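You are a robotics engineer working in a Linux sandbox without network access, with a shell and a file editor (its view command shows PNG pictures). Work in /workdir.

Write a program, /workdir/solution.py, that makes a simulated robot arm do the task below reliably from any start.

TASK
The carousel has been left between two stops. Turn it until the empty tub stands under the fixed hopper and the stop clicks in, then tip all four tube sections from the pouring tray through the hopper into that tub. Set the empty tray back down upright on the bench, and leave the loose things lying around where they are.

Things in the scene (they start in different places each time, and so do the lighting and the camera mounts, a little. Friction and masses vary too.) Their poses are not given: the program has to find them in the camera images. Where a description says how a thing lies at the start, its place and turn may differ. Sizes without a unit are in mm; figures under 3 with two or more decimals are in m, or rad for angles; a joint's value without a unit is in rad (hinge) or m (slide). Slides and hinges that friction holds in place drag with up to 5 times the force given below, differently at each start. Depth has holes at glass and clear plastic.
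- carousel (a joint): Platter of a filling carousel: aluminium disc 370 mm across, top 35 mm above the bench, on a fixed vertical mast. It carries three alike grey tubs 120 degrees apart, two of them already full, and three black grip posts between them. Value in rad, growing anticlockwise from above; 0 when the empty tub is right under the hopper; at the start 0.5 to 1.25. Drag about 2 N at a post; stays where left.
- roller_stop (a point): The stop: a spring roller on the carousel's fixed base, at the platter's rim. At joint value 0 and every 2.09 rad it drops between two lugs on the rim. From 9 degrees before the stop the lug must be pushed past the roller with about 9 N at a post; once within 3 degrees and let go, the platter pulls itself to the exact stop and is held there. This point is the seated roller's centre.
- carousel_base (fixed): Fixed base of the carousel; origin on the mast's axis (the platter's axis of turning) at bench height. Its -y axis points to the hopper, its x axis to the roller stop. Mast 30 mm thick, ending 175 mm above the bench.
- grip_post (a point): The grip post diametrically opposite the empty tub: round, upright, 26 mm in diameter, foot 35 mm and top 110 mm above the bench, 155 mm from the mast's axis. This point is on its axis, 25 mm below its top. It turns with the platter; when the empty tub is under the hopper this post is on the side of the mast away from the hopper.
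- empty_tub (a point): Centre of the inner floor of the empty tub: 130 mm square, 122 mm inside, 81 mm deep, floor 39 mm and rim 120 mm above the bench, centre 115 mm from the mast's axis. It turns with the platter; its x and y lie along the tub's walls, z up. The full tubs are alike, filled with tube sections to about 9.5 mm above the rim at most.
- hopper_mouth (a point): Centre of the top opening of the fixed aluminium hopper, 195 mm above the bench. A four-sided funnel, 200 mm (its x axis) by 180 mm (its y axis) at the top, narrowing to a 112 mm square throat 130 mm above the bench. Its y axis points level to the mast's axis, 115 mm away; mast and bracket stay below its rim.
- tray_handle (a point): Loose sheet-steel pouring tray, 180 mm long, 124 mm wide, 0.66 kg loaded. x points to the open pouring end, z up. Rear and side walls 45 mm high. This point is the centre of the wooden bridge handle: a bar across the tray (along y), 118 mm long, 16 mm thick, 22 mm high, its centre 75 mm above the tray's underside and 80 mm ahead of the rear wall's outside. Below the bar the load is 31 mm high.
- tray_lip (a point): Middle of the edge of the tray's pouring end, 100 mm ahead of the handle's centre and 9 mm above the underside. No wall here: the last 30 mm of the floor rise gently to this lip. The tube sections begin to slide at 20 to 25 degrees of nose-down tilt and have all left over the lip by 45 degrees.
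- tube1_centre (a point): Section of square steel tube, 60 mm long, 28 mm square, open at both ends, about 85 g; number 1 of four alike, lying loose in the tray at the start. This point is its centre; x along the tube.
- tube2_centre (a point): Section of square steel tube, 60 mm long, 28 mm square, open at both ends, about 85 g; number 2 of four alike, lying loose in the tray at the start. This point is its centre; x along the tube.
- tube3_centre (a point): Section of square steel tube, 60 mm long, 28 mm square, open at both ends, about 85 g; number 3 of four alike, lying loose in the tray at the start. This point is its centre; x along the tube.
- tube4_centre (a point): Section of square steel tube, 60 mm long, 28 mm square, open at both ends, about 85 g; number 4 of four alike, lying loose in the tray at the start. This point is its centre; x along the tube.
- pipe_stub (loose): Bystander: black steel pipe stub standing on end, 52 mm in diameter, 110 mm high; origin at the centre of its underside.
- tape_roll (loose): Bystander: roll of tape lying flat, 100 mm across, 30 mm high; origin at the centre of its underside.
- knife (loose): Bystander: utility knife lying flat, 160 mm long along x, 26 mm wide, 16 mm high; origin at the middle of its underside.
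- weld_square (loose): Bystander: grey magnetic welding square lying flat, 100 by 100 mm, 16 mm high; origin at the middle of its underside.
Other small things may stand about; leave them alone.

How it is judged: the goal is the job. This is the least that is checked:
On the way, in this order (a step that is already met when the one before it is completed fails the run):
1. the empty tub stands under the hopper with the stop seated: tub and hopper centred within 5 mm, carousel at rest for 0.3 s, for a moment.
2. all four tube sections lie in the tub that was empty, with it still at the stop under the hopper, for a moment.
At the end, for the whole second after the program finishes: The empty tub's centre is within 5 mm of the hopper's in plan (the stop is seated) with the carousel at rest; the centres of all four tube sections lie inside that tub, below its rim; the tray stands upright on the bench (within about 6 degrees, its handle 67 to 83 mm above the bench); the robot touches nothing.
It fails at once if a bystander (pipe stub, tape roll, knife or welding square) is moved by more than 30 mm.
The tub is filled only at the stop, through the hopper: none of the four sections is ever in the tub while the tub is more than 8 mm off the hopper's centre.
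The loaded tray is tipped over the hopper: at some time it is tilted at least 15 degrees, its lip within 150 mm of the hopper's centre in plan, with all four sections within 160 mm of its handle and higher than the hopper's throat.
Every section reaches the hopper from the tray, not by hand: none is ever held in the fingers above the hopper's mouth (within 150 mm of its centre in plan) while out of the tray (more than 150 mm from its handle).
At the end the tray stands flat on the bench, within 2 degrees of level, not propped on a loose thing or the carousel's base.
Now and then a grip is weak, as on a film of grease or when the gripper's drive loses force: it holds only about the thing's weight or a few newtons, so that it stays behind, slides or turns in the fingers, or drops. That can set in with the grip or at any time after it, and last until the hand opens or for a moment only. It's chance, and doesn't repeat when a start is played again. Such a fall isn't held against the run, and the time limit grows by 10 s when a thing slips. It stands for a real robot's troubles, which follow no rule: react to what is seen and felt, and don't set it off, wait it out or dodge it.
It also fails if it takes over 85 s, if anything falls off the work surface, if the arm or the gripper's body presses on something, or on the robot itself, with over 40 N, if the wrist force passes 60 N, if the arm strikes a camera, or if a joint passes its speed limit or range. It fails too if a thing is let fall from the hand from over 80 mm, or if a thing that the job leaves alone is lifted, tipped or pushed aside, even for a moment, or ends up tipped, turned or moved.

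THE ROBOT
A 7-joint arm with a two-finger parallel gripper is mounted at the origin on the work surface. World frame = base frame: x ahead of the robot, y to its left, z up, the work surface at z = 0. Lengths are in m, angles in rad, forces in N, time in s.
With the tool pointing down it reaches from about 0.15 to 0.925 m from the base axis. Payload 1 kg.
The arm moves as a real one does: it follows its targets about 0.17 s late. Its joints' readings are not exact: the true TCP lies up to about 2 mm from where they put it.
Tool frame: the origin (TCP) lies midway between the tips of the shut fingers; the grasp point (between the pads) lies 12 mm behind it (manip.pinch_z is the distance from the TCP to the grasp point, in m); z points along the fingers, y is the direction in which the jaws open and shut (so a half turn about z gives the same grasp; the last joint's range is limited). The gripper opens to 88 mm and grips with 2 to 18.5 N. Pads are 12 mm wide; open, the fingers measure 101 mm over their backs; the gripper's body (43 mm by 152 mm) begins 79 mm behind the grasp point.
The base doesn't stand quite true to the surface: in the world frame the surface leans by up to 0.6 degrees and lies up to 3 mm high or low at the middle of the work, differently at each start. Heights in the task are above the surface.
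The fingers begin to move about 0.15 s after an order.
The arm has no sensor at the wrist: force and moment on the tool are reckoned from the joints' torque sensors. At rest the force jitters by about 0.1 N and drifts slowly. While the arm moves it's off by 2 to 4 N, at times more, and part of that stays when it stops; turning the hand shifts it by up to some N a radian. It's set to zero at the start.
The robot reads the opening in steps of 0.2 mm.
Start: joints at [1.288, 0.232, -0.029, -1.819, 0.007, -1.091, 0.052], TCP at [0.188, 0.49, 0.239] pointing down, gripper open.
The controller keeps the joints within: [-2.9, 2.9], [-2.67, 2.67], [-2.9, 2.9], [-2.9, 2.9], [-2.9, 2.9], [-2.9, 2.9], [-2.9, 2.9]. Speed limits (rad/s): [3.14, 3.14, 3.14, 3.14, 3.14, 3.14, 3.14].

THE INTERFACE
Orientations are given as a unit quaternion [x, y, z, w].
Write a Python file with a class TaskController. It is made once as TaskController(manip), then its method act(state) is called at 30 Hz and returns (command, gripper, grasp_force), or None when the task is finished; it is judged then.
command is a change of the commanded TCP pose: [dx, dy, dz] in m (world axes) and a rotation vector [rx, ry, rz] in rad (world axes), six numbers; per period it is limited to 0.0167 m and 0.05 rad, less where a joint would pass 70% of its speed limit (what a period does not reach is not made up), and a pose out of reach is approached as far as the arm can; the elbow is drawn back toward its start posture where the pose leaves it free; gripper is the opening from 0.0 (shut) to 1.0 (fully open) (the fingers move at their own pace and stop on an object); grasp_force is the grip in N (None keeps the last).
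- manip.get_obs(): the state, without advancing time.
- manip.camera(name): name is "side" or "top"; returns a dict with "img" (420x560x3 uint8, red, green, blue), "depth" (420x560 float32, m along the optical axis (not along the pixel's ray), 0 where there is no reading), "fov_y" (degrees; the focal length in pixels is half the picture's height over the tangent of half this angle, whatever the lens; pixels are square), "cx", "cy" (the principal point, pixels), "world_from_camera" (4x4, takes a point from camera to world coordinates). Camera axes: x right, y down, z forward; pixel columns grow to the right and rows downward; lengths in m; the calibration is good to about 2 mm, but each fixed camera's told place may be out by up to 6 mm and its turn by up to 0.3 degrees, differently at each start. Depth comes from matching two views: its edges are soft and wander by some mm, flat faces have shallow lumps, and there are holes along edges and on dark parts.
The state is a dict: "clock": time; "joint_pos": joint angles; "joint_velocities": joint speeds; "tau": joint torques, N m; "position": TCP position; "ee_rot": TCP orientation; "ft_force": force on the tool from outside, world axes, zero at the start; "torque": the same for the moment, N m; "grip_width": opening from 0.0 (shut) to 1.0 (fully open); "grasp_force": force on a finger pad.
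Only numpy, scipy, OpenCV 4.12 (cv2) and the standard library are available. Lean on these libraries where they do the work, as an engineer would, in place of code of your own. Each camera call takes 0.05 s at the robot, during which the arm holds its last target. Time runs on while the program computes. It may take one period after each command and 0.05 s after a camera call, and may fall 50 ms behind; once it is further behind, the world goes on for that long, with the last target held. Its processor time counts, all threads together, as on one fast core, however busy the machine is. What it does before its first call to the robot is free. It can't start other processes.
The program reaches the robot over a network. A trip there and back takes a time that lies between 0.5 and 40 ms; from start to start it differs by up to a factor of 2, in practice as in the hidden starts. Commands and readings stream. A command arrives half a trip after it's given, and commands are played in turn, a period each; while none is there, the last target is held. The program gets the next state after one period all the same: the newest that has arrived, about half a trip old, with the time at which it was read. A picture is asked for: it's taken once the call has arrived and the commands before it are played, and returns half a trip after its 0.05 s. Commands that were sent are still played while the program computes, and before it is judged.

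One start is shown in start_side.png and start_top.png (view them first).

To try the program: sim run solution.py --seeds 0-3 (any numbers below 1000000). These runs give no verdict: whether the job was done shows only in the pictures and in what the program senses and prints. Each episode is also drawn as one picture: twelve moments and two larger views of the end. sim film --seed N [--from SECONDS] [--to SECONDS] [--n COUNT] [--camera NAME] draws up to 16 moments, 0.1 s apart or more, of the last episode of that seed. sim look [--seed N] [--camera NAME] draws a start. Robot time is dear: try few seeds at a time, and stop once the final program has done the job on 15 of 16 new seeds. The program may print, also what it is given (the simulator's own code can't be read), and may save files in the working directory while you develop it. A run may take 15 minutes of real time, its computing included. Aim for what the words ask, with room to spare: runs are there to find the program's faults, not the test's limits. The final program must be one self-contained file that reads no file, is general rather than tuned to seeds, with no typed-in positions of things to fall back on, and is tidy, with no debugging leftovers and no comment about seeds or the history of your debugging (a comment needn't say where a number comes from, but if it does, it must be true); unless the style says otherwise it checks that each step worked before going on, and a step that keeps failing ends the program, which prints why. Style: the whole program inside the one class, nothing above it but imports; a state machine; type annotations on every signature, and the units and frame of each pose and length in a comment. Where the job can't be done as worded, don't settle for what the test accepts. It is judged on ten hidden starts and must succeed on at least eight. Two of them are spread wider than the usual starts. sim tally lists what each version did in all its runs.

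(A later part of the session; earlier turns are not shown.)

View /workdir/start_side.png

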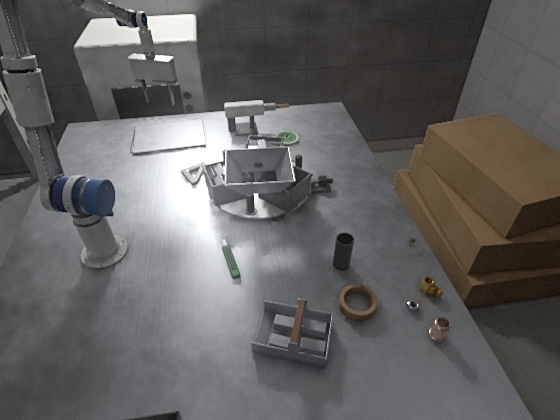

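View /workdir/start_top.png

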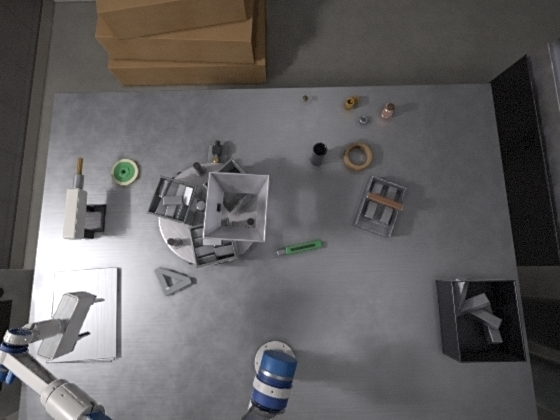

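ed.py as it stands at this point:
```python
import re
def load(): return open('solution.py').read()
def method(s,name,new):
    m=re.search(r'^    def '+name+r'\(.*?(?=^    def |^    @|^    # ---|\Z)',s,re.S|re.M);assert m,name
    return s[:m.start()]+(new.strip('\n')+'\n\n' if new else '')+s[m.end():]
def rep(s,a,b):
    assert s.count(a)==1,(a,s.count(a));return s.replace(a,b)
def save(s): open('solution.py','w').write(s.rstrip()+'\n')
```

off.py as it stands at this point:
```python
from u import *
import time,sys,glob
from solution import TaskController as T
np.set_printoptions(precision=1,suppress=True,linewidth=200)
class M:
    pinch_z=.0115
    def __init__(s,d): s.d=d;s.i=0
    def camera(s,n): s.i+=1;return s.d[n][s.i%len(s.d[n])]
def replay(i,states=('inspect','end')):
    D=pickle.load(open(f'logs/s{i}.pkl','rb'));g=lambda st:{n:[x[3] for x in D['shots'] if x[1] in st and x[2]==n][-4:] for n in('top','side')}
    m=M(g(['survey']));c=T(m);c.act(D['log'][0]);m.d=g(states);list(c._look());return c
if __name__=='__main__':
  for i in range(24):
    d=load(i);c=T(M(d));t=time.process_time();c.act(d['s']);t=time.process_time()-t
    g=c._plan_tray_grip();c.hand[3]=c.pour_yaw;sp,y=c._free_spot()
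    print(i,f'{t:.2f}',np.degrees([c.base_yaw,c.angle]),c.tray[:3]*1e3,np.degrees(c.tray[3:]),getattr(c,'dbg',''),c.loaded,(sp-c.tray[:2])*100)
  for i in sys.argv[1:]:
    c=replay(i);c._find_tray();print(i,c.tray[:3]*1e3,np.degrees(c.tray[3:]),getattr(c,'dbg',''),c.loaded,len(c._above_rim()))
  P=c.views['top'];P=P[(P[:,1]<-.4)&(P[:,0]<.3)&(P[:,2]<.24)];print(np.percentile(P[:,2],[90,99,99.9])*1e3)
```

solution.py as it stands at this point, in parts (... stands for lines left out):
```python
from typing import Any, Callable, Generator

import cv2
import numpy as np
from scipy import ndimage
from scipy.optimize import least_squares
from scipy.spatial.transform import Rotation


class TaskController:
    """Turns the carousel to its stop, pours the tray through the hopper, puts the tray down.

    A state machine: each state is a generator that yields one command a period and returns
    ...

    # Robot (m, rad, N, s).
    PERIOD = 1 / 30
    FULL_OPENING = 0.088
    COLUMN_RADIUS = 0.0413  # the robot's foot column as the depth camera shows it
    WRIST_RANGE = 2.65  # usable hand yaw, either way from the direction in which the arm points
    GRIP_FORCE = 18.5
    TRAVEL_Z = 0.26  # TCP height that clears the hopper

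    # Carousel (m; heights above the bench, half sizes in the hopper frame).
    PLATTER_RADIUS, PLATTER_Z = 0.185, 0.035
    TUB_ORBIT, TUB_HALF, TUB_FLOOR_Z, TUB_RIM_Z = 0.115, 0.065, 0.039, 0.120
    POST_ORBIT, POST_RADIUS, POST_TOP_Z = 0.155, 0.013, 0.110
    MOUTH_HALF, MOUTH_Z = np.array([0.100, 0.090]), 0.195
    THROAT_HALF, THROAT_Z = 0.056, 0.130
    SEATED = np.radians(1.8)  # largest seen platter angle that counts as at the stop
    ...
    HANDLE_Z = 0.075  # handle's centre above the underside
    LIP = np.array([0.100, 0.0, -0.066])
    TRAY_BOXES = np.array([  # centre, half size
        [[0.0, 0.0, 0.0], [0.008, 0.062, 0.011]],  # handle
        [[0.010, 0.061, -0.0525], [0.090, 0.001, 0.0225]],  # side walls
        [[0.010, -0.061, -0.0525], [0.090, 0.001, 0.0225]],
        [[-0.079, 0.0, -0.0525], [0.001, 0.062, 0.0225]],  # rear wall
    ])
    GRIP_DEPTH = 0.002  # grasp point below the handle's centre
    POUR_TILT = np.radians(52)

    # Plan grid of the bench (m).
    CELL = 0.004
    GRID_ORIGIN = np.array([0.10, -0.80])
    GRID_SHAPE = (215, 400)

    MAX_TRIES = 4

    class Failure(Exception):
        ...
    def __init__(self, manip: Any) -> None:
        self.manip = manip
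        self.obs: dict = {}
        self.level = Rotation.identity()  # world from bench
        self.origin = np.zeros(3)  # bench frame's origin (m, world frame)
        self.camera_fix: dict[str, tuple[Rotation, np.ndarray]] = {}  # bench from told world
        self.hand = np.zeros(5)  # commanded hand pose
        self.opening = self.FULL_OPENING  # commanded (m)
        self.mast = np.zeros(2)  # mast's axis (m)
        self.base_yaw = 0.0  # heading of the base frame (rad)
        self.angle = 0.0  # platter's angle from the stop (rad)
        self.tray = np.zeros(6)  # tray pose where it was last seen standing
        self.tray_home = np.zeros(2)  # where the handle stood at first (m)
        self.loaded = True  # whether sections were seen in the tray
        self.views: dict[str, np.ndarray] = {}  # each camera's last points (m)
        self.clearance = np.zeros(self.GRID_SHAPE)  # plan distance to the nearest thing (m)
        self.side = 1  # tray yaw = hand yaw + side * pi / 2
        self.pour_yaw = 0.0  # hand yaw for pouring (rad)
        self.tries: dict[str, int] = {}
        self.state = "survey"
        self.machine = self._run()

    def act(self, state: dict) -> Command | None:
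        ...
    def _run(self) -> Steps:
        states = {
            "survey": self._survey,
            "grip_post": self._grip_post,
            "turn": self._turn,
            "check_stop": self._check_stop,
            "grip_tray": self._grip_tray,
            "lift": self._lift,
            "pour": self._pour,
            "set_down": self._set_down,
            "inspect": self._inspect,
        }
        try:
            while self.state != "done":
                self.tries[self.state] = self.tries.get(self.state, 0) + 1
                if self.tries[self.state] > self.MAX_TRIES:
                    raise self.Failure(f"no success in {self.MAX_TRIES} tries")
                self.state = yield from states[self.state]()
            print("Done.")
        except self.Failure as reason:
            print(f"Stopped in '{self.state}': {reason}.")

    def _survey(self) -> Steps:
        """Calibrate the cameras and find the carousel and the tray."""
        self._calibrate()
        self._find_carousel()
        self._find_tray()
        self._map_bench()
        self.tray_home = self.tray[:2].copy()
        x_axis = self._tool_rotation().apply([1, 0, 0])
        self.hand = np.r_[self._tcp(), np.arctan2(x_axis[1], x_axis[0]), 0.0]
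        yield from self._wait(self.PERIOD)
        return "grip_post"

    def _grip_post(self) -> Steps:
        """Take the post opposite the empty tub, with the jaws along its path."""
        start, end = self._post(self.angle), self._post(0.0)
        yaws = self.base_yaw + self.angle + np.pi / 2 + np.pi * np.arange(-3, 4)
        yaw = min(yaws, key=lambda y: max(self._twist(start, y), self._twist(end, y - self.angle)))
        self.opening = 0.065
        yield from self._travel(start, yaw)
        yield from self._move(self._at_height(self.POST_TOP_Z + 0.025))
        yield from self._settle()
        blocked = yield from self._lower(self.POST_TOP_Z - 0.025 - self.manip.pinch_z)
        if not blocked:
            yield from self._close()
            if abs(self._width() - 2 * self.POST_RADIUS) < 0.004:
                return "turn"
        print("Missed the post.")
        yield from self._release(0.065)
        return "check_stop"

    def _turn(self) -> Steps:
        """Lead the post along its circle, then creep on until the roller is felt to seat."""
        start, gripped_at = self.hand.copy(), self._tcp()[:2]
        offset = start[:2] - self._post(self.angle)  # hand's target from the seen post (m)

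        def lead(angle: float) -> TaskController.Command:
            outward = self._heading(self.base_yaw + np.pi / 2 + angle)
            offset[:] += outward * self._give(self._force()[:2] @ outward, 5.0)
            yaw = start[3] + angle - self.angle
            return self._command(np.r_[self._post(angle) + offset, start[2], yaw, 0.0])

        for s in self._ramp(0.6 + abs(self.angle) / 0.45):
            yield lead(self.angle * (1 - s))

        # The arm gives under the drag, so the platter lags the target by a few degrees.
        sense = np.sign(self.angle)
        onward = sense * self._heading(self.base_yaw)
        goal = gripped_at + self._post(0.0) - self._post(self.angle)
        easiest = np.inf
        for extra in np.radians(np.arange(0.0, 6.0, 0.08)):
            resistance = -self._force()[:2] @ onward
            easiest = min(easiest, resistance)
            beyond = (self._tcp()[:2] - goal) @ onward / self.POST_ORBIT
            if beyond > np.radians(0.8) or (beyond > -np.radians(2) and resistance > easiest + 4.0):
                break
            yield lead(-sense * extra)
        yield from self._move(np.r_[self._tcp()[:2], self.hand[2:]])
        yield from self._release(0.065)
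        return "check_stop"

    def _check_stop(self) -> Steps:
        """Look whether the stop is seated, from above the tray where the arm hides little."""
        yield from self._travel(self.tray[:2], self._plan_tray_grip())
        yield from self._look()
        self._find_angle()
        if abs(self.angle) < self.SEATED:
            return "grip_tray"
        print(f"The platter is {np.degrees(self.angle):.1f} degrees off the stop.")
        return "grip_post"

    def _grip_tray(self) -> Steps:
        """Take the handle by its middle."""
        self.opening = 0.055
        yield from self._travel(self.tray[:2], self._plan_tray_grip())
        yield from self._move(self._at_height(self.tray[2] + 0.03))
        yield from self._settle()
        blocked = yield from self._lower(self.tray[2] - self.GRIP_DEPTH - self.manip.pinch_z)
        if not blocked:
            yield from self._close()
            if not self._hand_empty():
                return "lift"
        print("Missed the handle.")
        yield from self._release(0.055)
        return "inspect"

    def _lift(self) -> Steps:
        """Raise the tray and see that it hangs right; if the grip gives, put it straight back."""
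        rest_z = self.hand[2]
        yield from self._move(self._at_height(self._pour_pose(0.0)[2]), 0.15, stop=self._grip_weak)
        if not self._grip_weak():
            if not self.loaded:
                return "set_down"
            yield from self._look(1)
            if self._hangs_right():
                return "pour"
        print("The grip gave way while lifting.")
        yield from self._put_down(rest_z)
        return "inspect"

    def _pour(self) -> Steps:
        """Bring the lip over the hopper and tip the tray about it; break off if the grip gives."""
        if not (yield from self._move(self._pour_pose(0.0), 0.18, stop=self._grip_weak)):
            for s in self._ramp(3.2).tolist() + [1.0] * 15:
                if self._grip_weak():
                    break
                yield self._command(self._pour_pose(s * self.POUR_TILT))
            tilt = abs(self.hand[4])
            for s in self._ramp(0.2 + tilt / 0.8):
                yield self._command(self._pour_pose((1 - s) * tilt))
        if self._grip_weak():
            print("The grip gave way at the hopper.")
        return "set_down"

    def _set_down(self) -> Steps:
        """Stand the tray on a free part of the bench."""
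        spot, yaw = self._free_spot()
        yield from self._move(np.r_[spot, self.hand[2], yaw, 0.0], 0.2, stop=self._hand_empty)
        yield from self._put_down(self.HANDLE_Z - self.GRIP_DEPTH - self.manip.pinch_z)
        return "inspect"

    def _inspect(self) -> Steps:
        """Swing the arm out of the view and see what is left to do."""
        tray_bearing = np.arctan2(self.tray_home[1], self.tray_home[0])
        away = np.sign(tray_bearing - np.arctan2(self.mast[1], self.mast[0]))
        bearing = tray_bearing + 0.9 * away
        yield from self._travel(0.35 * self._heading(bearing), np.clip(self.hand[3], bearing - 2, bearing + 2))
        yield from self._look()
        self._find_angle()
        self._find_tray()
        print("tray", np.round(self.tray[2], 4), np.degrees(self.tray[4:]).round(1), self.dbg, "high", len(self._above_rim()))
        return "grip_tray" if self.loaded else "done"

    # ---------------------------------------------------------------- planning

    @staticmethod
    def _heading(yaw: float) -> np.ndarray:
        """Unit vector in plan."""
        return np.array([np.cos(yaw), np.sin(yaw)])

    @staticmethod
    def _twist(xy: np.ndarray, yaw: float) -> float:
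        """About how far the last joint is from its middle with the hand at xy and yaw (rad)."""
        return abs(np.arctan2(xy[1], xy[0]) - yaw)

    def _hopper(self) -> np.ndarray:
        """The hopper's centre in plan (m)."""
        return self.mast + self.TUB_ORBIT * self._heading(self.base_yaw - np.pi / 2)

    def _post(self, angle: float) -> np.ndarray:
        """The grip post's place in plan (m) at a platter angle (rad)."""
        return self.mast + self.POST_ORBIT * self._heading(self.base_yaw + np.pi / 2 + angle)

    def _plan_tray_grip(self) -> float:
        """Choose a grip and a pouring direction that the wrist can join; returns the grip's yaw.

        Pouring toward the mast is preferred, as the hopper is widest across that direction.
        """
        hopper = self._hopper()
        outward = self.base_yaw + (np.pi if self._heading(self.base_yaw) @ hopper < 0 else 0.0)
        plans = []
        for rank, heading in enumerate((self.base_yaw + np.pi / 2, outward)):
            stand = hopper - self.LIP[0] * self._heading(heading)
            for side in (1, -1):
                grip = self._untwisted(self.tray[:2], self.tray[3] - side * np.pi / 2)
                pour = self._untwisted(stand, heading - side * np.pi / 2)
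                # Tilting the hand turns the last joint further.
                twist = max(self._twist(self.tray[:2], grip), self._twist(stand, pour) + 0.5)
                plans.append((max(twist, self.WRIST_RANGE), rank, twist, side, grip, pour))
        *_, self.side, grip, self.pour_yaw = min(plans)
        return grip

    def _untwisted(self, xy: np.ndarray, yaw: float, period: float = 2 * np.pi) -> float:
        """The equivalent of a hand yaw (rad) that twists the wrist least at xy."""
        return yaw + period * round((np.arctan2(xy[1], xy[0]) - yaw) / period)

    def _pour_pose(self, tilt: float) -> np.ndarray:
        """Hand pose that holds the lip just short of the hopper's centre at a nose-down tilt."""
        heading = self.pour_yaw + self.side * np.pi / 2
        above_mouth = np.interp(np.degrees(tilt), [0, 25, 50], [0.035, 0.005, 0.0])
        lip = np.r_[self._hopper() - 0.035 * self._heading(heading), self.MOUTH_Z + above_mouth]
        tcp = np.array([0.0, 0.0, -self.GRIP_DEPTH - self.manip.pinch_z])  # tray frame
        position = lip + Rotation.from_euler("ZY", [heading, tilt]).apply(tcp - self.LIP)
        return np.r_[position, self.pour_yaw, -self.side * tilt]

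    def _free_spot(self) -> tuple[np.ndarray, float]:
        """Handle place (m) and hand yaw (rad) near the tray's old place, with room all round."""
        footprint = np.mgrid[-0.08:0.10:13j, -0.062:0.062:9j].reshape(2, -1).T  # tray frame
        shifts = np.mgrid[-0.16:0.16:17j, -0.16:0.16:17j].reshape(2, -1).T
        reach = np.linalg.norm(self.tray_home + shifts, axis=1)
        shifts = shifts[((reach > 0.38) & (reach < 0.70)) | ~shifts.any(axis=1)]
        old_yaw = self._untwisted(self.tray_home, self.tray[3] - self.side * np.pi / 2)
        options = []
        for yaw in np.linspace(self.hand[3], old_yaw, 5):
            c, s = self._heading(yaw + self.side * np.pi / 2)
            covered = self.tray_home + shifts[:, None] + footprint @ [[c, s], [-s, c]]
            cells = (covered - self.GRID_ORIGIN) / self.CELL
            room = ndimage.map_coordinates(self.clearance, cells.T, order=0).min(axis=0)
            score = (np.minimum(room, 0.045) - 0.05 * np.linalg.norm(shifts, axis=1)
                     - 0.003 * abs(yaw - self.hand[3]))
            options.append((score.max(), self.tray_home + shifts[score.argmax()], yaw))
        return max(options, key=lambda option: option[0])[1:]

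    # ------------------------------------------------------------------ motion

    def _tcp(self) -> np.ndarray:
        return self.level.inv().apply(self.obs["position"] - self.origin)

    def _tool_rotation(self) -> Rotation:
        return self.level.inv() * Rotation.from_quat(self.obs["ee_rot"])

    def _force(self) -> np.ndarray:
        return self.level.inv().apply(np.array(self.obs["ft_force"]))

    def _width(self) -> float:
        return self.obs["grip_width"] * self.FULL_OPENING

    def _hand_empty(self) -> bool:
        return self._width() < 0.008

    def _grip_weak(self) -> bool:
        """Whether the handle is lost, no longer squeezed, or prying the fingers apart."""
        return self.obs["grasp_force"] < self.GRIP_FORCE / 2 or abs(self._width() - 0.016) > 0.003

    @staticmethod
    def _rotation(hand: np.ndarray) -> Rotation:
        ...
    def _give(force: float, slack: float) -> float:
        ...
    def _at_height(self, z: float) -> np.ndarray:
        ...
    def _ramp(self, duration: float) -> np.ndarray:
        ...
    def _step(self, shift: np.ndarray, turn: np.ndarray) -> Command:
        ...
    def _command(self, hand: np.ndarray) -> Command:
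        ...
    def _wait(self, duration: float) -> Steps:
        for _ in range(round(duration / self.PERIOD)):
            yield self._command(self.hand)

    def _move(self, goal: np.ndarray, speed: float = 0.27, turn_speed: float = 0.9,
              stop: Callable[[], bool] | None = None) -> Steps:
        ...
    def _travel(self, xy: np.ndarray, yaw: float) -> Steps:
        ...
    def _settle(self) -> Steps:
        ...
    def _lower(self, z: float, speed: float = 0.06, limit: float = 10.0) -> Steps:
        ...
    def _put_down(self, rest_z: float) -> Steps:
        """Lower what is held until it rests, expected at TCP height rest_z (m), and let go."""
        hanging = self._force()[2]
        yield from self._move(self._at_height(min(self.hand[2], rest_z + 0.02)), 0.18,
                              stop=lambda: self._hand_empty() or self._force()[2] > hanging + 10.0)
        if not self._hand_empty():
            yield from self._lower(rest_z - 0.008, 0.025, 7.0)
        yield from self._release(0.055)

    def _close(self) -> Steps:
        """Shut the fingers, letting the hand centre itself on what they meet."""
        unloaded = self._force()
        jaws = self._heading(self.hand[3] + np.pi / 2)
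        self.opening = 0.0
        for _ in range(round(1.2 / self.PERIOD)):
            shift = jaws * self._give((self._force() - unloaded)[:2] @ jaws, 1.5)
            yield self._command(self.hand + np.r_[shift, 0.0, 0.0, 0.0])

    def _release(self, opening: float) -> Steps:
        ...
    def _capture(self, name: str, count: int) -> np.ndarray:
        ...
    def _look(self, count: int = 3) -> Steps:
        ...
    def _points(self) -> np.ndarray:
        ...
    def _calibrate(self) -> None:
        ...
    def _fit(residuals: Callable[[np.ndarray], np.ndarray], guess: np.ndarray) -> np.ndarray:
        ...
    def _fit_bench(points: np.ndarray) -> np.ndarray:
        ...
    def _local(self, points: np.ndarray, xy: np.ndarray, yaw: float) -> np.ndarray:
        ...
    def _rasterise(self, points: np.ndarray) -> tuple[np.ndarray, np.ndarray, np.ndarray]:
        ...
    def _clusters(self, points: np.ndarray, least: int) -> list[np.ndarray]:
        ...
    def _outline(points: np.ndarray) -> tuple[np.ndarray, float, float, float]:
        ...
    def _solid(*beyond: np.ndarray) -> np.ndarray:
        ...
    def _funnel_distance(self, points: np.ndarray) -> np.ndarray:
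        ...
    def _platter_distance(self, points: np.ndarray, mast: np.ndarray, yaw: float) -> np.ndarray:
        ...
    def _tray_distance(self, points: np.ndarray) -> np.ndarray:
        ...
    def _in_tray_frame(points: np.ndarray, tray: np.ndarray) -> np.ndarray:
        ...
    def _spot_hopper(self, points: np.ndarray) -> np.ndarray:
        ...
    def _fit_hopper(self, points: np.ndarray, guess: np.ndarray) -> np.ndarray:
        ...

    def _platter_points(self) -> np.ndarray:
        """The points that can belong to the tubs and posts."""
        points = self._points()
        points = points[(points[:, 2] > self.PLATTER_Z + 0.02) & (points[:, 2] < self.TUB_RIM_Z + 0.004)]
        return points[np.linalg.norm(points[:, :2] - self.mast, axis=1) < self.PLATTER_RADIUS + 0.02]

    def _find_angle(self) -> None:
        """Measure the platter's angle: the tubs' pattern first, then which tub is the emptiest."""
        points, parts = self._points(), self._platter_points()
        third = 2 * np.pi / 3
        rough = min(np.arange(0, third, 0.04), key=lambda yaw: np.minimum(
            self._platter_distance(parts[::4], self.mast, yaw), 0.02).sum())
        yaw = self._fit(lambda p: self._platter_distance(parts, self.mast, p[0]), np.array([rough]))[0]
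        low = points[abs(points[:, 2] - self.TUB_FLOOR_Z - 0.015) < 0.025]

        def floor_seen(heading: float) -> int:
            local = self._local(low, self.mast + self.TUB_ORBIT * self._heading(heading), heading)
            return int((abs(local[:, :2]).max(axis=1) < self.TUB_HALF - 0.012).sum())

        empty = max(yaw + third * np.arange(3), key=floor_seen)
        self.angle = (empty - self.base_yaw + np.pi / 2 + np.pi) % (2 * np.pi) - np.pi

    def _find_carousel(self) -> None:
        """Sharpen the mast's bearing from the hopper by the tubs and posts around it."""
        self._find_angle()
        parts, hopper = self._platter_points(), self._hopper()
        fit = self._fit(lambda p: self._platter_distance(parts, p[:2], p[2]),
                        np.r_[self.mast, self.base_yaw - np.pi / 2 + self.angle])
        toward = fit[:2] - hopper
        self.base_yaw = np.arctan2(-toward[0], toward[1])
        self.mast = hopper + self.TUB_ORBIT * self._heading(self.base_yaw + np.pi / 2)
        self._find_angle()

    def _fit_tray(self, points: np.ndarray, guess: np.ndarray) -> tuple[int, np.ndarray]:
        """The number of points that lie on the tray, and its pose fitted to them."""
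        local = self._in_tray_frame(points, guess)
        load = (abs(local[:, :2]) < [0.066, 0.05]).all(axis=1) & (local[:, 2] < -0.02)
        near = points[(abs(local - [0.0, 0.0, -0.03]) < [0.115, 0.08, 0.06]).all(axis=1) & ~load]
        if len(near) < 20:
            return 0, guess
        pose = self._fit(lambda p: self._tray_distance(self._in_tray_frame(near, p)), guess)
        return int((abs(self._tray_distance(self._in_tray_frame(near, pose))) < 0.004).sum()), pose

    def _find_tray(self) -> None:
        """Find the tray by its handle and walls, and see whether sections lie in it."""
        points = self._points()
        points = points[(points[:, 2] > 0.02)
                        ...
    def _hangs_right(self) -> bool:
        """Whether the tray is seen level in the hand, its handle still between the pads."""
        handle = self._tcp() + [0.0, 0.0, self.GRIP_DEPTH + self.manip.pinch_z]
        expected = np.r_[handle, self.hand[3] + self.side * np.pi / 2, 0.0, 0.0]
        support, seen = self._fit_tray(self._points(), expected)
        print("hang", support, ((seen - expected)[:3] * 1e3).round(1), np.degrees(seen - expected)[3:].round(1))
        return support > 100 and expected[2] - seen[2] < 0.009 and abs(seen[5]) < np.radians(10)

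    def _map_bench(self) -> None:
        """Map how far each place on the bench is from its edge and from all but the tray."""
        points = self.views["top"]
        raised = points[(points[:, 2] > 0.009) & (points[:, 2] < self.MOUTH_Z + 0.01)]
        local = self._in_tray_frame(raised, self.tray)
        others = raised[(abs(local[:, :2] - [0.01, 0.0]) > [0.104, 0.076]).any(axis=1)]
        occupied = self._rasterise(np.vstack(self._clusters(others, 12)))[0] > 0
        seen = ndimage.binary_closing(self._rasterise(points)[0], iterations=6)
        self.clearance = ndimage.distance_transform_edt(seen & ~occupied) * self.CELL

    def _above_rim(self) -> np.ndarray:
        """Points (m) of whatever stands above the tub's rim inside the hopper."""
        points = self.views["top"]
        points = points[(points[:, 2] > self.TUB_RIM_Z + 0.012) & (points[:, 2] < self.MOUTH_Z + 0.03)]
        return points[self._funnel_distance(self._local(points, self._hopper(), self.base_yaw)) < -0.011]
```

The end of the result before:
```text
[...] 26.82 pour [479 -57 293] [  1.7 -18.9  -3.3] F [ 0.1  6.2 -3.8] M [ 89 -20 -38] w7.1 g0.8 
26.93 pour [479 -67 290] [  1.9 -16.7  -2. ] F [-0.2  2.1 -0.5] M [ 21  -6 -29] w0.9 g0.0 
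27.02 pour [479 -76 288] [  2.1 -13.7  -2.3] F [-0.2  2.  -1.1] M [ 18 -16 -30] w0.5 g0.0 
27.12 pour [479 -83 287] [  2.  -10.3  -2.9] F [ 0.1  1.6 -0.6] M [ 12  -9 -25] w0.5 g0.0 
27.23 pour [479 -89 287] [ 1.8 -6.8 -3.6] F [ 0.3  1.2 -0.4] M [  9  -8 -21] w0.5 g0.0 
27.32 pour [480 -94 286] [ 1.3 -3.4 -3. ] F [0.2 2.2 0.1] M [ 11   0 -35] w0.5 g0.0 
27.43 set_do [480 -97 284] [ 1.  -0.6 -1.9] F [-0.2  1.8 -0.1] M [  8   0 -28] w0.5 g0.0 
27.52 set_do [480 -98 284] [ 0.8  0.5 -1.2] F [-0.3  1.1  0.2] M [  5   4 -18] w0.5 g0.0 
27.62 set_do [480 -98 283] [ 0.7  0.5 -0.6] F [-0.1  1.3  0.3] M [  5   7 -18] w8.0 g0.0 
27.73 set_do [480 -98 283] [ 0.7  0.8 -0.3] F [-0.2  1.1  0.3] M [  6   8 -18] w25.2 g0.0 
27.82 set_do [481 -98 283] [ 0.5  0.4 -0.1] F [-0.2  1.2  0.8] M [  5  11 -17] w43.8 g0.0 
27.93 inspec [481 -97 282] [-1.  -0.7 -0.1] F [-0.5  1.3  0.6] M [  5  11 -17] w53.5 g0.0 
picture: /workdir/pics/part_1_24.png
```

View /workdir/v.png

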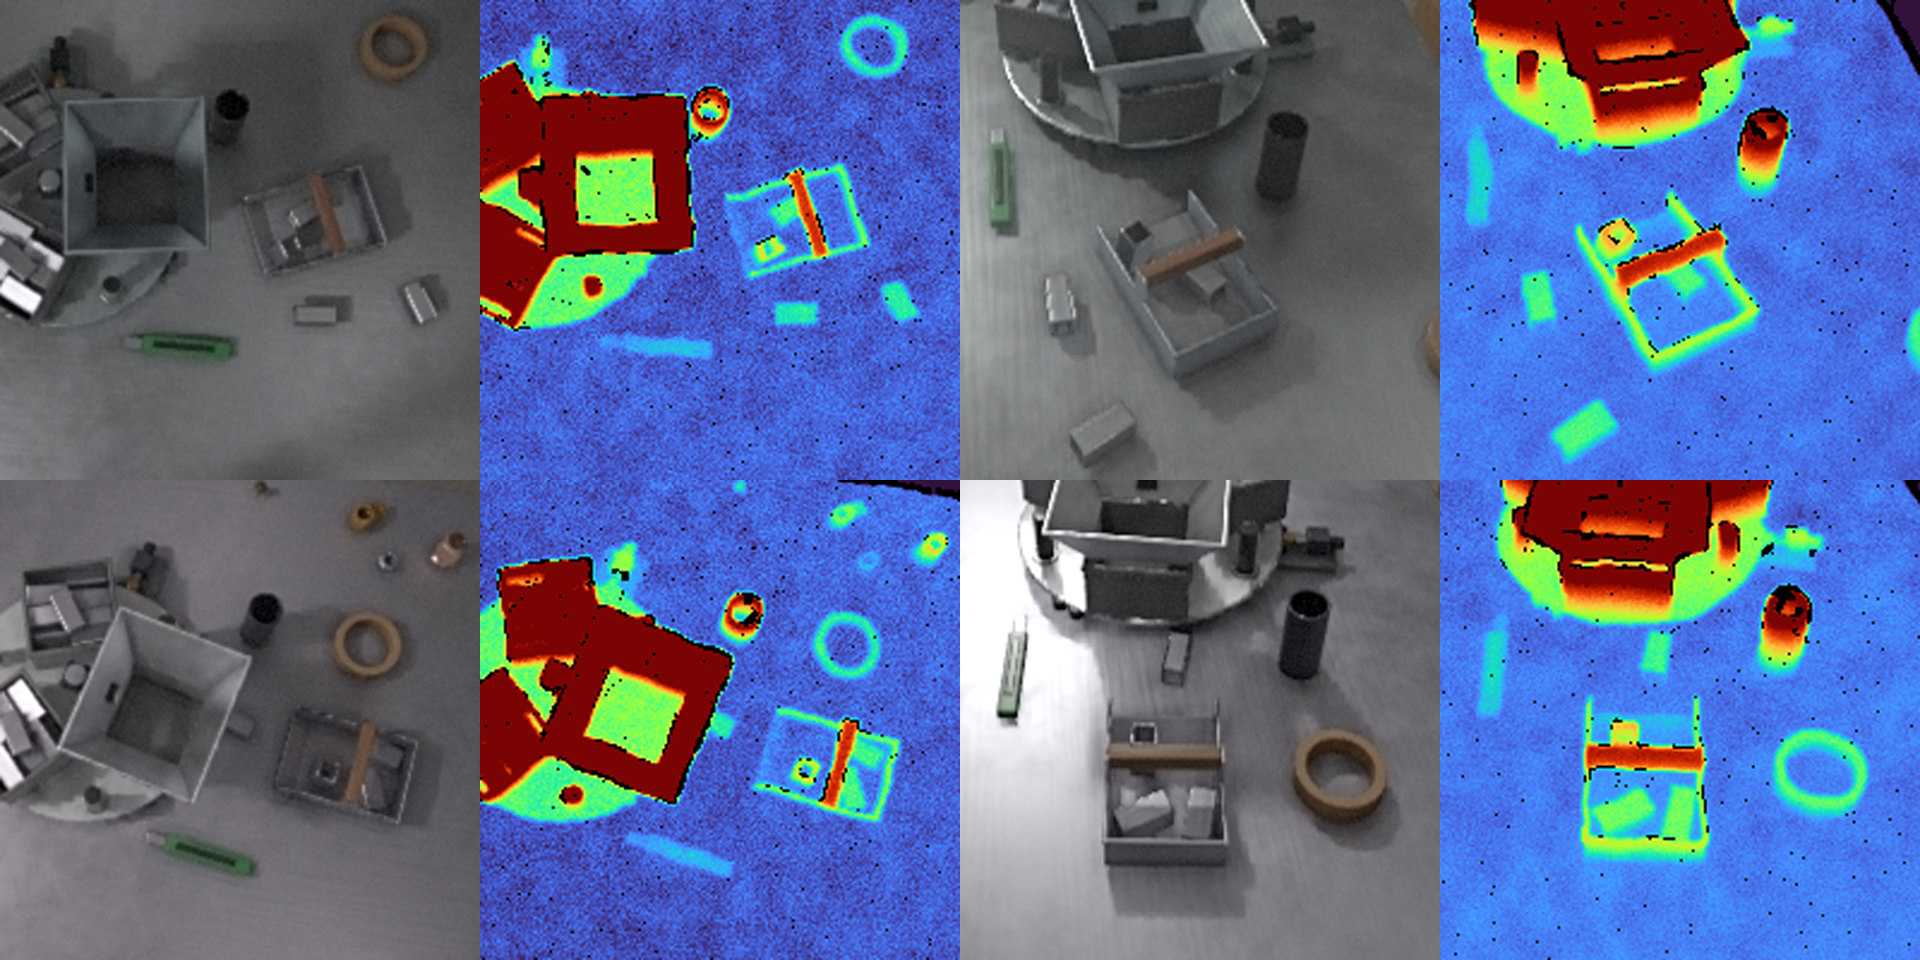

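```bash
cd /workdir; cat > e4.py <<'E'
from ed import *
s=load()
s=rep(s,"from scipy.spatial.transform","from scipy.spatial import KDTree\nfrom scipy.spatial.transform")
s=rep(s,'''            "inspect": self._inspect,
''','''            "inspect": self._inspect,
            "fetch": self._fetch,
            "nudge": self._nudge,
''')
s=rep(s,"if self.tries[self.state] > self.MAX_TRIES:",'if self.state != "inspect" and self.tries[self.state] > self.MAX_TRIES:')
s=rep(s,'''    POUR_TILT = np.radians(52)
''','''    POUR_TILT = np.radians(52)
    TUBE_SIDE, TUBE_LENGTH = 0.028, 0.060
''')
s=rep(s,'''    TRAVEL_Z =''','''    POST_OPENING, HANDLE_OPENING, TUBE_OPENING = 0.065, 0.044, 0.048
    TRAVEL_Z =''')
s=s.replace("opening = 0.065","opening = self.POST_OPENING").replace("_release(0.065)","_release(self.POST_OPENING)").replace("opening = 0.055","opening = self.HANDLE_OPENING").replace("_release(0.055)","_release(self.HANDLE_OPENING)")
s=rep(s,'''        self.clearance = np.zeros''','''        self.scenery = np.zeros((0, 3))  # points on all that stood about at first but the tray (m)
        self.clearance = np.zeros''')
s=rep(s,'''            return "grip_tray"
        print(f"The platter''','''            return "grip_tray" if self.loaded else "inspect"
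        print(f"The platter''')
s=method(s,'_lift','''
    def _lift(self) -> Steps:
        """Raise the tray clear of its neighbours, turn it for pouring and see that it hangs right."""
        rest_z = self.hand[2]
        around = np.linalg.norm(self.scenery[:, :2] - self.tray[:2], axis=1) < 0.15
        clear_z = rest_z + 0.04 + self.scenery[around, 2].max(initial=0.0)
        if (yield from self._move(self._at_height(clear_z), 0.15, stop=self._grip_weak)):
            print("The grip gave way while lifting.")
            yield from self._put_down(rest_z)
            return "inspect"
        if not self.loaded:
            return "set_down"
        if not (yield from self._move(np.r_[self.hand[:3], self.pour_yaw, 0.0], stop=self._grip_weak)):
            yield from self._look(1)
            if self._hangs_right():
                return "pour"
        print("The tray has slipped in the fingers.")
        return "set_down"
''')
s=method(s,'_pour','''
    def _pour(self) -> Steps:
        """Bring the lip over the hopper and tip the tray about it; break off if the grip gives."""
        level = self._pour_pose(0.0)
        for goal in (self._at_height(level[2]), level):
            if (yield from self._move(goal, 0.18, stop=self._grip_weak)):
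                print("The grip gave way on the way to the hopper.")
                return "set_down"
        for s in np.r_[self._ramp(3.2), np.ones(15)]:
            if self._grip_weak():
                print("The grip gave way while pouring.")
                break
            yield self._command(self._pour_pose(s * self.POUR_TILT))
        tilt = abs(self.hand[4])
        for s in self._ramp(0.2 + tilt / 0.8):
            yield self._command(self._pour_pose((1 - s) * tilt))
        return "set_down"
''')
s=method(s,'_set_down','''
    def _set_down(self) -> Steps:
        """Stand the tray on the nearest free part of the bench."""
        spot, yaw = self._free_spot()
        rest_z = self.HANDLE_Z - self.GRIP_DEPTH - self.manip.pinch_z
        passed = KDTree(np.linspace(self.hand[:2], spot, 20)).query(self.scenery[:, :2])[0] < 0.135
        z = max(self.hand[2], rest_z + 0.02 + self.scenery[passed, 2].max(initial=0.0))
        for goal in (self._at_height(z), np.r_[spot, z, yaw, 0.0]):
            yield from self._move(goal, 0.2, stop=self._hand_empty)
        yield from self._put_down(rest_z)
        return "inspect"
''')
s=method(s,'_inspect','''
    def _inspect(self) -> Steps:
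        """Swing the arm out of the view and see what is left to do."""
        tray_bearing = self._bearing(self.tray_home)
        bearing = tray_bearing + 0.9 * np.sign(tray_bearing - self._bearing(self.mast))
        yaw = np.clip(self.hand[3], bearing - 2.0, bearing + 2.0)
        yield from self._travel(0.35 * self._heading(bearing), yaw)
        yield from self._look()
        self._find_angle()
        self._find_tray()
        if abs(self.angle) >= self.SEATED:
            print("The platter has left the stop.")
            return "grip_post"
        if self._strays():
            print("Sections lie on the bench.")
            return "fetch"
        flat = self.tray[2] < self.HANDLE_Z + 0.003 and np.hypot(*self.tray[4:]) < np.radians(3)
        if self.loaded or not flat:
            return "grip_tray"
        if len(self._above_rim()) >= 6:
            print("A section stands above the tub's rim.")
            return "nudge"
        return "done"

    def _fetch(self) -> Steps:
        """Put spilled sections back into the tray."""
        load = self._local(self.views["top"], self.tray[:2], self.tray[3])
        for grasp in self._strays():
            self._check_reachable(grasp)
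            self.opening = self.TUBE_OPENING
            yield from self._travel(grasp[:2], grasp[3])
            yield from self._move(self._at_height(grasp[2] + 0.05))
            yield from self._settle()
            if (yield from self._lower(grasp[2])):
                continue
            yield from self._close(0.7)
            if self._hand_empty():
                continue
            slot = self._free_slot(load)
            load = np.vstack([load, np.tile(slot + [0.0, 0.0, self.TUBE_SIDE], (100, 1))])
            xy = self.tray[:2] + Rotation.from_euler("z", self.tray[3]).apply(slot)[:2]
            yield from self._travel(xy, self._untwisted(xy, self.tray[3], np.pi))
            yield from self._move(self._at_height(grasp[2] + slot[2] + 0.015))
            yield from self._lower(grasp[2], 0.04, 5.0)
            yield from self._release(self.TUBE_SIDE + 0.012)
        return "inspect"

    def _nudge(self) -> Steps:
        """Topple a section that stands too high: touch its top and draw it to the middle."""
        top = np.median(self._above_rim(), axis=0)  # hopper frame
        start = np.clip(top * [1, 1, 0], -0.042, 0.042)
        end = start * (1 - 0.035 / max(np.linalg.norm(start), 1e-6))
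        start, end = self._hopper() + Rotation.from_euler("z", self.base_yaw).apply([start, end])[:, :2]
        self.opening = 0.0
        yield from self._travel(start, self._untwisted(start, self.base_yaw + np.pi / 2, np.pi))
        yield from self._settle()
        yield from self._lower(self.TUB_RIM_Z - 0.006, 0.05, 4.0)
        resting = self._force()
        yield from self._move(np.r_[end, self.hand[2:]], 0.03,
                              stop=lambda: np.linalg.norm(self._force() - resting) > 8.0)
        return "inspect"
''')
s=rep(s,'''    @staticmethod
    def _twist(xy: np.ndarray, yaw''','''    @staticmethod
    def _bearing(xy: np.ndarray) -> float:
        """Direction of a place from the robot's axis (rad)."""
        return np.arctan2(xy[1], xy[0])

    def _twist(self, xy: np.ndarray, yaw''')
s=rep(s,"abs(np.arctan2(xy[1], xy[0]) - yaw)","abs(self._bearing(xy) - yaw)")
s=rep(s,"round((np.arctan2(xy[1], xy[0]) - yaw)","round((self._bearing(xy) - yaw)")
s=method(s,'_free_spot','''
    def _free_spot(self) -> tuple[np.ndarray, float]:
        """Handle place (m) and hand yaw (rad) around the tray's first place, with room all round."""
        footprint = np.mgrid[-0.08:0.10:13j, -0.062:0.062:9j].reshape(2, -1).T  # tray frame
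        spots = self.tray_home + np.mgrid[-0.16:0.16:17j, -0.16:0.16:17j].reshape(2, -1).T
        reach = np.linalg.norm(spots, axis=1)
        spots = np.vstack([spots[(reach > 0.38) & (reach < 0.72)], self.tray_home])
        old_yaw = self._untwisted(self.tray_home, self.tray[3] - self.side * np.pi / 2)
        options = []
        for yaw in np.linspace(self.hand[3], old_yaw, 5):
            c, s = self._heading(yaw + self.side * np.pi / 2)
            cells = (spots[:, None] + footprint @ [[c, s], [-s, c]] - self.GRID_ORIGIN) / self.CELL
            room = ndimage.map_coordinates(self.clearance, cells.T, order=0).min(axis=0)
            score = (np.minimum(room, 0.045) - 0.05 * np.linalg.norm(spots - self.hand[:2], axis=1)
                     - 0.005 * abs(yaw - self.hand[3]))
            options.append((score.max(), spots[score.argmax()], yaw))
        return max(options, key=lambda option: option[0])[1:]

    @staticmethod
    def _free_slot(load: np.ndarray) -> np.ndarray:
        """Where in the tray a section comes to lie lowest (m, tray axes, z above the bench)."""
        slots = []
        for x in (0.045, -0.043):
            for y in (-0.024, 0.024, 0.0):
                heights = load[(abs(load[:, :2] - [x, y]) < [0.024, 0.026]).all(axis=1), 2]
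                slots.append([x, y, np.percentile(heights, 90) if len(heights) else 0.045])
        return np.array(min(slots, key=lambda slot: round(slot[2] / 0.02)))

    def _check_reachable(self, grasp: np.ndarray) -> None:
        """Fail if something is in the way of the gripper's body coming down to a hand pose."""
        local = self._local(self._points(), grasp[:2], grasp[3])
        local = local[(local[:, 2] > grasp[2] + 0.085) & (local[:, 2] < self.MOUTH_Z + 0.01)]
        if (abs(local[:, :2]) < [0.028, 0.082]).all(axis=1).sum() > 10:
            raise self.Failure("a spilled section lies where the hand can't reach it")
''')
s=rep(s,"def _close(self) ->","def _close(self, duration: float = 1.1) ->")
s=rep(s,"round(1.2 / self.PERIOD)","round(duration / self.PERIOD)")
s=method(s,'_find_angle','''
    def _find_angle(self) -> None:
        """Measure the platter's angle from its tubs and posts.

        They repeat every third of a turn; the reading taken is the one nearest to halfway
        between the last angle and the stop.
        """
        parts = self._platter_points()
        zero = self.base_yaw - np.pi / 2
        rough = min(self.angle / 2 + np.arange(-np.pi / 3, np.pi / 3, 0.04), key=lambda angle: np.minimum(
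            self._platter_distance(parts[::4], self.mast, zero + angle), 0.02).sum())
        self.angle = self._fit(lambda p: self._platter_distance(parts, self.mast, zero + p[0]),
                               np.array([rough]))[0]
''')
s=method(s,'_find_carousel','''
    def _find_carousel(self) -> None:
        """Sharpen the mast's place by the tubs and posts, and find the empty tub's angle."""
        self._find_angle()
        parts, hopper, points = self._platter_points(), self._hopper(), self._points()
        fit = self._fit(lambda p: self._platter_distance(parts, p[:2], p[2]),
                        np.r_[self.mast, self.base_yaw - np.pi / 2 + self.angle])
        toward = fit[:2] - hopper
        self.base_yaw = np.arctan2(-toward[0], toward[1])
        self.mast = hopper + self.TUB_ORBIT * self._heading(self.base_yaw + np.pi / 2)
        self._find_angle()
        low = points[abs(points[:, 2] - self.TUB_FLOOR_Z - 0.015) < 0.025]

        def floor_seen(angle: float) -> int:
            heading = self.base_yaw - np.pi / 2 + angle
            local = self._local(low, self.mast + self.TUB_ORBIT * self._heading(heading), heading)
            return int((abs(local[:, :2]).max(axis=1) < self.TUB_HALF - 0.012).sum())

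        self.angle = max(self.angle + 2 * np.pi / 3 * np.arange(-1, 2), key=floor_seen)
''')
s=method(s,'_find_tray','''
    def _off_carousel(self, points: np.ndarray) -> np.ndarray:
        """The points that lie well above the bench and outside the platter."""
        outside = np.linalg.norm(points[:, :2] - self.mast, axis=1) > self.PLATTER_RADIUS + 0.015
        return points[outside & (points[:, 2] > 0.02)]

    def _off_tray(self, points: np.ndarray) -> np.ndarray:
        """The points that lie outside the tray in plan."""
        local = self._local(points, self.tray[:2], self.tray[3])
        return points[(abs(local[:, :2] - [0.01, 0.0]) > [0.104, 0.076]).any(axis=1)]

    def _find_tray(self) -> None:
        """Find the tray by its handle and walls, and see whether sections lie in it."""
        points, top = self._off_carousel(self._points()), self._off_carousel(self.views["top"])
        # A flat tray's handle, cut loose from any taller neighbour; a propped tray's lies higher.
        flat = points[abs(points[:, 2] - self.HANDLE_Z - 0.008) < 0.014]
        taller = KDTree(points[abs(points[:, 2] - self.HANDLE_Z - 0.035) < 0.012, :2])
        flat = flat[taller.query(flat[:, :2])[0] > 0.012]
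        propped = top[abs(top[:, 2] - self.HANDLE_Z - 0.025) < 0.028]
        fits = [(0, self.tray)]
        for bar in self._clusters(flat, 40) + self._clusters(propped, 40):
            centre, length, width, yaw = self._outline(bar)
            if 0.09 < length < 0.16 and width < 0.045:
                fits += [self._fit_tray(points, np.r_[centre, self.HANDLE_Z, yaw + quarter, 0.0, 0.0])
                         for quarter in (-np.pi / 2, np.pi / 2)]
        support, self.tray = max(fits, key=lambda fit: fit[0])
        if support < 550:
            raise self.Failure("no upright tray is to be seen")
        # A section's top is looked for clear of the blurred edges of the walls and the handle.
        local = self._in_tray_frame(top, self.tray)
        inside = (abs(local - [0.016, 0.0, -0.040]) < [0.08, 0.047, 0.010]).all(axis=1)
        self.loaded = (inside & (abs(local[:, 0]) > 0.028)).sum() > 20
''')
s=method(s,'_map_bench','''
    def _map_bench(self) -> None:
        """Map how far each place on the bench is from its edge and from all but the tray."""
        points = self.views["top"]
        raised = points[(points[:, 2] > 0.009) & (points[:, 2] < self.MOUTH_Z + 0.005)]
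        self.scenery = np.vstack(self._clusters(self._off_tray(raised), 12))
        occupied = self._rasterise(self.scenery)[0] > 0
        seen = ndimage.binary_closing(self._rasterise(points)[0], iterations=6)
        self.clearance = ndimage.distance_transform_edt(seen & ~occupied) * self.CELL

    def _strays(self) -> list[np.ndarray]:
        """Hand poses that grasp the things of a section's size that are new on the bench."""
        scenery, new = KDTree(self.scenery), {}
        for name, view in self.views.items():
            points = self._off_tray(self._off_carousel(view[view[:, 2] < self.TUBE_LENGTH + 0.02]))
            new[name] = points[scenery.query(points, distance_upper_bound=0.012)[0] > 0.012]
        grasps = []
        for part in self._clusters(new["top"], 20):
            beside = np.linalg.norm(new["side"][:, :2] - part[:, :2].mean(axis=0), axis=1) < 0.045
            points = max(self._clusters(np.vstack([part, new["side"][beside]]), 20), key=len)
            height = np.percentile(points[:, 2], 90)
            centre, length, width, yaw = self._outline(points[points[:, 2] > 0.8 * height])
            side, long = self.TUBE_SIDE, self.TUBE_LENGTH
            for size in ([long, side, side], [side, side, long]):
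                if np.allclose([length, width, height], size, atol=0.012):
                    grasps.append(np.r_[centre, size[2] - 0.021, self._untwisted(centre, yaw, np.pi), 0.0])
        return grasps
''')
s=method(s,'_above_rim','''
    def _above_rim(self) -> np.ndarray:
        """Points (m, hopper frame) of whatever stands above the tub's rim inside the hopper."""
        points = self._local(self.views["top"], self._hopper(), self.base_yaw)
        points = points[(points[:, 2] > self.TUB_RIM_Z + 0.012) & (points[:, 2] < self.MOUTH_Z + 0.03)]
        return points[self._funnel_distance(points) < -0.011]
''')
s=re.sub(r'        print\("hang".*\n','',s)
save(s)
E
python3 e4.py; cat > t4.py <<'E'
from off import *
def cnt(c):
    l=c._in_tray_frame(c._off_carousel(c.views['top']),c.tray);return int(((abs(l-[.016,0,-.04])<[.08,.047,.01]).all(1)&(abs(l[:,0])>.028)).sum())
for i in range(24):
    d=load(i);c=T(M(d));c.act(d['s']);a=(np.degrees(c.angle).round(1),np.degrees(c.tray[3]).round()%360,c._fit_tray(c._off_carousel(c._points()),c.tray)[0],cnt(c))
    P=c._points();low=P[abs(P[:,2]-.054)<.025];fs=[int((abs(c._local(low,c.mast+.115*c._heading(h),h)[:,:2]).max(1)<.053).sum()) for h in c.base_yaw-np.pi/2+c.angle+2.094*np.arange(3)]
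    c=replay(i,('inspect',));c._find_angle();c._find_tray();print(i,np.array(a),fs,'end',np.degrees(c.angle).round(1),cnt(c),len(c._above_rim()),[g*[1e3,1e3,1e3,57,0] for g in c._strays()])
c=replay(24)
try: c._find_tray();print(c.tray)
except Exception as e: print(repr(e))
for i in range(9,21):
    L=pickle.load(open(f'logs/s{i}.pkl','rb'))['log'];m=max(abs(l['hand'][4]) for l in L);l=[l for l in L if abs(l['hand'][4])==m][-1];k=max(L,key=lambda l:abs(l['joint_velocities']).max());print((l['hand'][:3]-l['tcp'])*1e3,k['state'],k['joint_velocities'])
E
sed -i 's/\[-4:\]/[-3:]/' off.py; OMP_NUM_THREADS=1 python3 t4.py
```

```text
0 [  63.9  199.  1541.   262. ] [227, 0, 43] end 0.2 0 0 []
1 [  41.3  350.  1444.   257. ] [308, 0, 50] end 1.0 5 0 []
2 [  54.9  260.  1577.   256. ] [268, 7, 60] end 0.7 3 0 []
3 [  32.3   28.  1607.   273. ] [463, 2, 41] end -0.4 0 0 []
4 [  54.9   40.  1711.   292. ] [179, 4, 45] end 0.1 0 0 []
5 [  29.  283. 1463.  223.] [524, 1, 21] end 1.8 5 0 []
6 [  61.9   35.  1497.   259. ] [147, 4, 38] end 0.1 0 0 []
7 [  41.3  241.  1395.   278. ] [318, 0, 39] end 0.5 0 0 []
8 [  65.7   44.  1742.   267. ] [149, 25, 32] end 1.7 11 0 []
9 [  59.9  177.  1498.   231. ] [142, 10, 33] end 0.6 1 0 []
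10 [  50.4  308.  1488.   245. ] [217, 2, 45] end -0.0 0 0 []
11 [  35.4  149.  1574.   256. ] [421, 0, 26] end -0.1 0 0 []
12 [  43.8  137.  1503.   247. ] [323, 1, 26] end 0.1 0 0 []
13 [  52.   70. 1339.  274.] [180, 8, 38] end -0.3 0 0 []
14 [  55.5  272.  1283.   259. ] [185, 27, 42] end -0.3 0 0 []
15 [  53.4  260.  1281.   222. ] [224, 0, 33] end -0.1 0 0 []
16 [  55.1  229.  1778.   287. ] [175, 2, 20] end -0.0 0 0 []
17 [  37.9  122.  1547.   220. ] [340, 0, 29] end -0.1 0 0 []
18 [  70.2  302.  1829.   244. ] [269, 12, 29] end -0.0 0 0 []
19 [  42.  276. 1353.  245.] [334, 0, 22] end -0.2 4 0 []
20 [  46.  305. 1582.  241.] [252, 8, 45] end 0.0 0 0 []
21 [  55.4  284.  1429.   241. ] [169, 0, 40] end -0.3 0 0 []
22 [  47.9  125.  1680.   217. ] [242, 2, 15] end -0.2 1 0 [array([ 415.3, -278.2,    7. ,  -85.7,    0. ]), array([ 445.9, -431.6,    7. ,   28.2,    0. ])]
23 [  56.5   78.  1626.   249. ] [202, 3, 53] end 0.2 0 0 [array([ 555.7, -136.4,    7. ,   69. ,    0. ])]
Failure('no upright tray is to be seen')
[1.  0.3 1.2] check_stop [-0.5  0.1  0.1  0.1 -0.  -0.  -1.8]
[0.2 0.  0.2] grip_post [-0.7 -0.  -0.2  0.   0.  -0.1 -2.1]
[ 0.5 -0.1  0.7] pour [ 0.4 -0.2  0.  -0.2 -0.   0.   1.7]
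[ 0.5 -0.1  0.8] grip_post [-0.6  0.  -0.   0.1 -0.  -0.1 -2. ]
[0.7 0.1 0.9] check_stop [-0.7  0.  -0.1  0.   0.  -0.  -1.6]
[ 0.5 -0.1  0.8] check_stop [-0.8  0.  -0.   0.   0.  -0.  -2. ]
[ 0.2 -0.3  0.5] grip_post [-0.7  0.1 -0.1  0.2  0.  -0.1 -2.1]
[ 0.1 -0.2  0.1] grip_post [-0.6 -0.  -0.2 -0.   0.  -0.1 -2.1]
[0.6 0.  0.7] grip_post [-0.7  0.  -0.2  0.   0.  -0.  -1.8]
[ 0.3 -0.1  0.6] pour [ 0.1 -0.1  0.2 -0.1 -0.   0.  -1.1]
[ 0.1 -0.3  0.8] grip_post [-0.7  0.  -0.1  0.1  0.  -0.1 -1.9]
[0.7 0.  0.8] pour [ 0.   0.   0.2  0.  -0.  -0.  -1.2]
```

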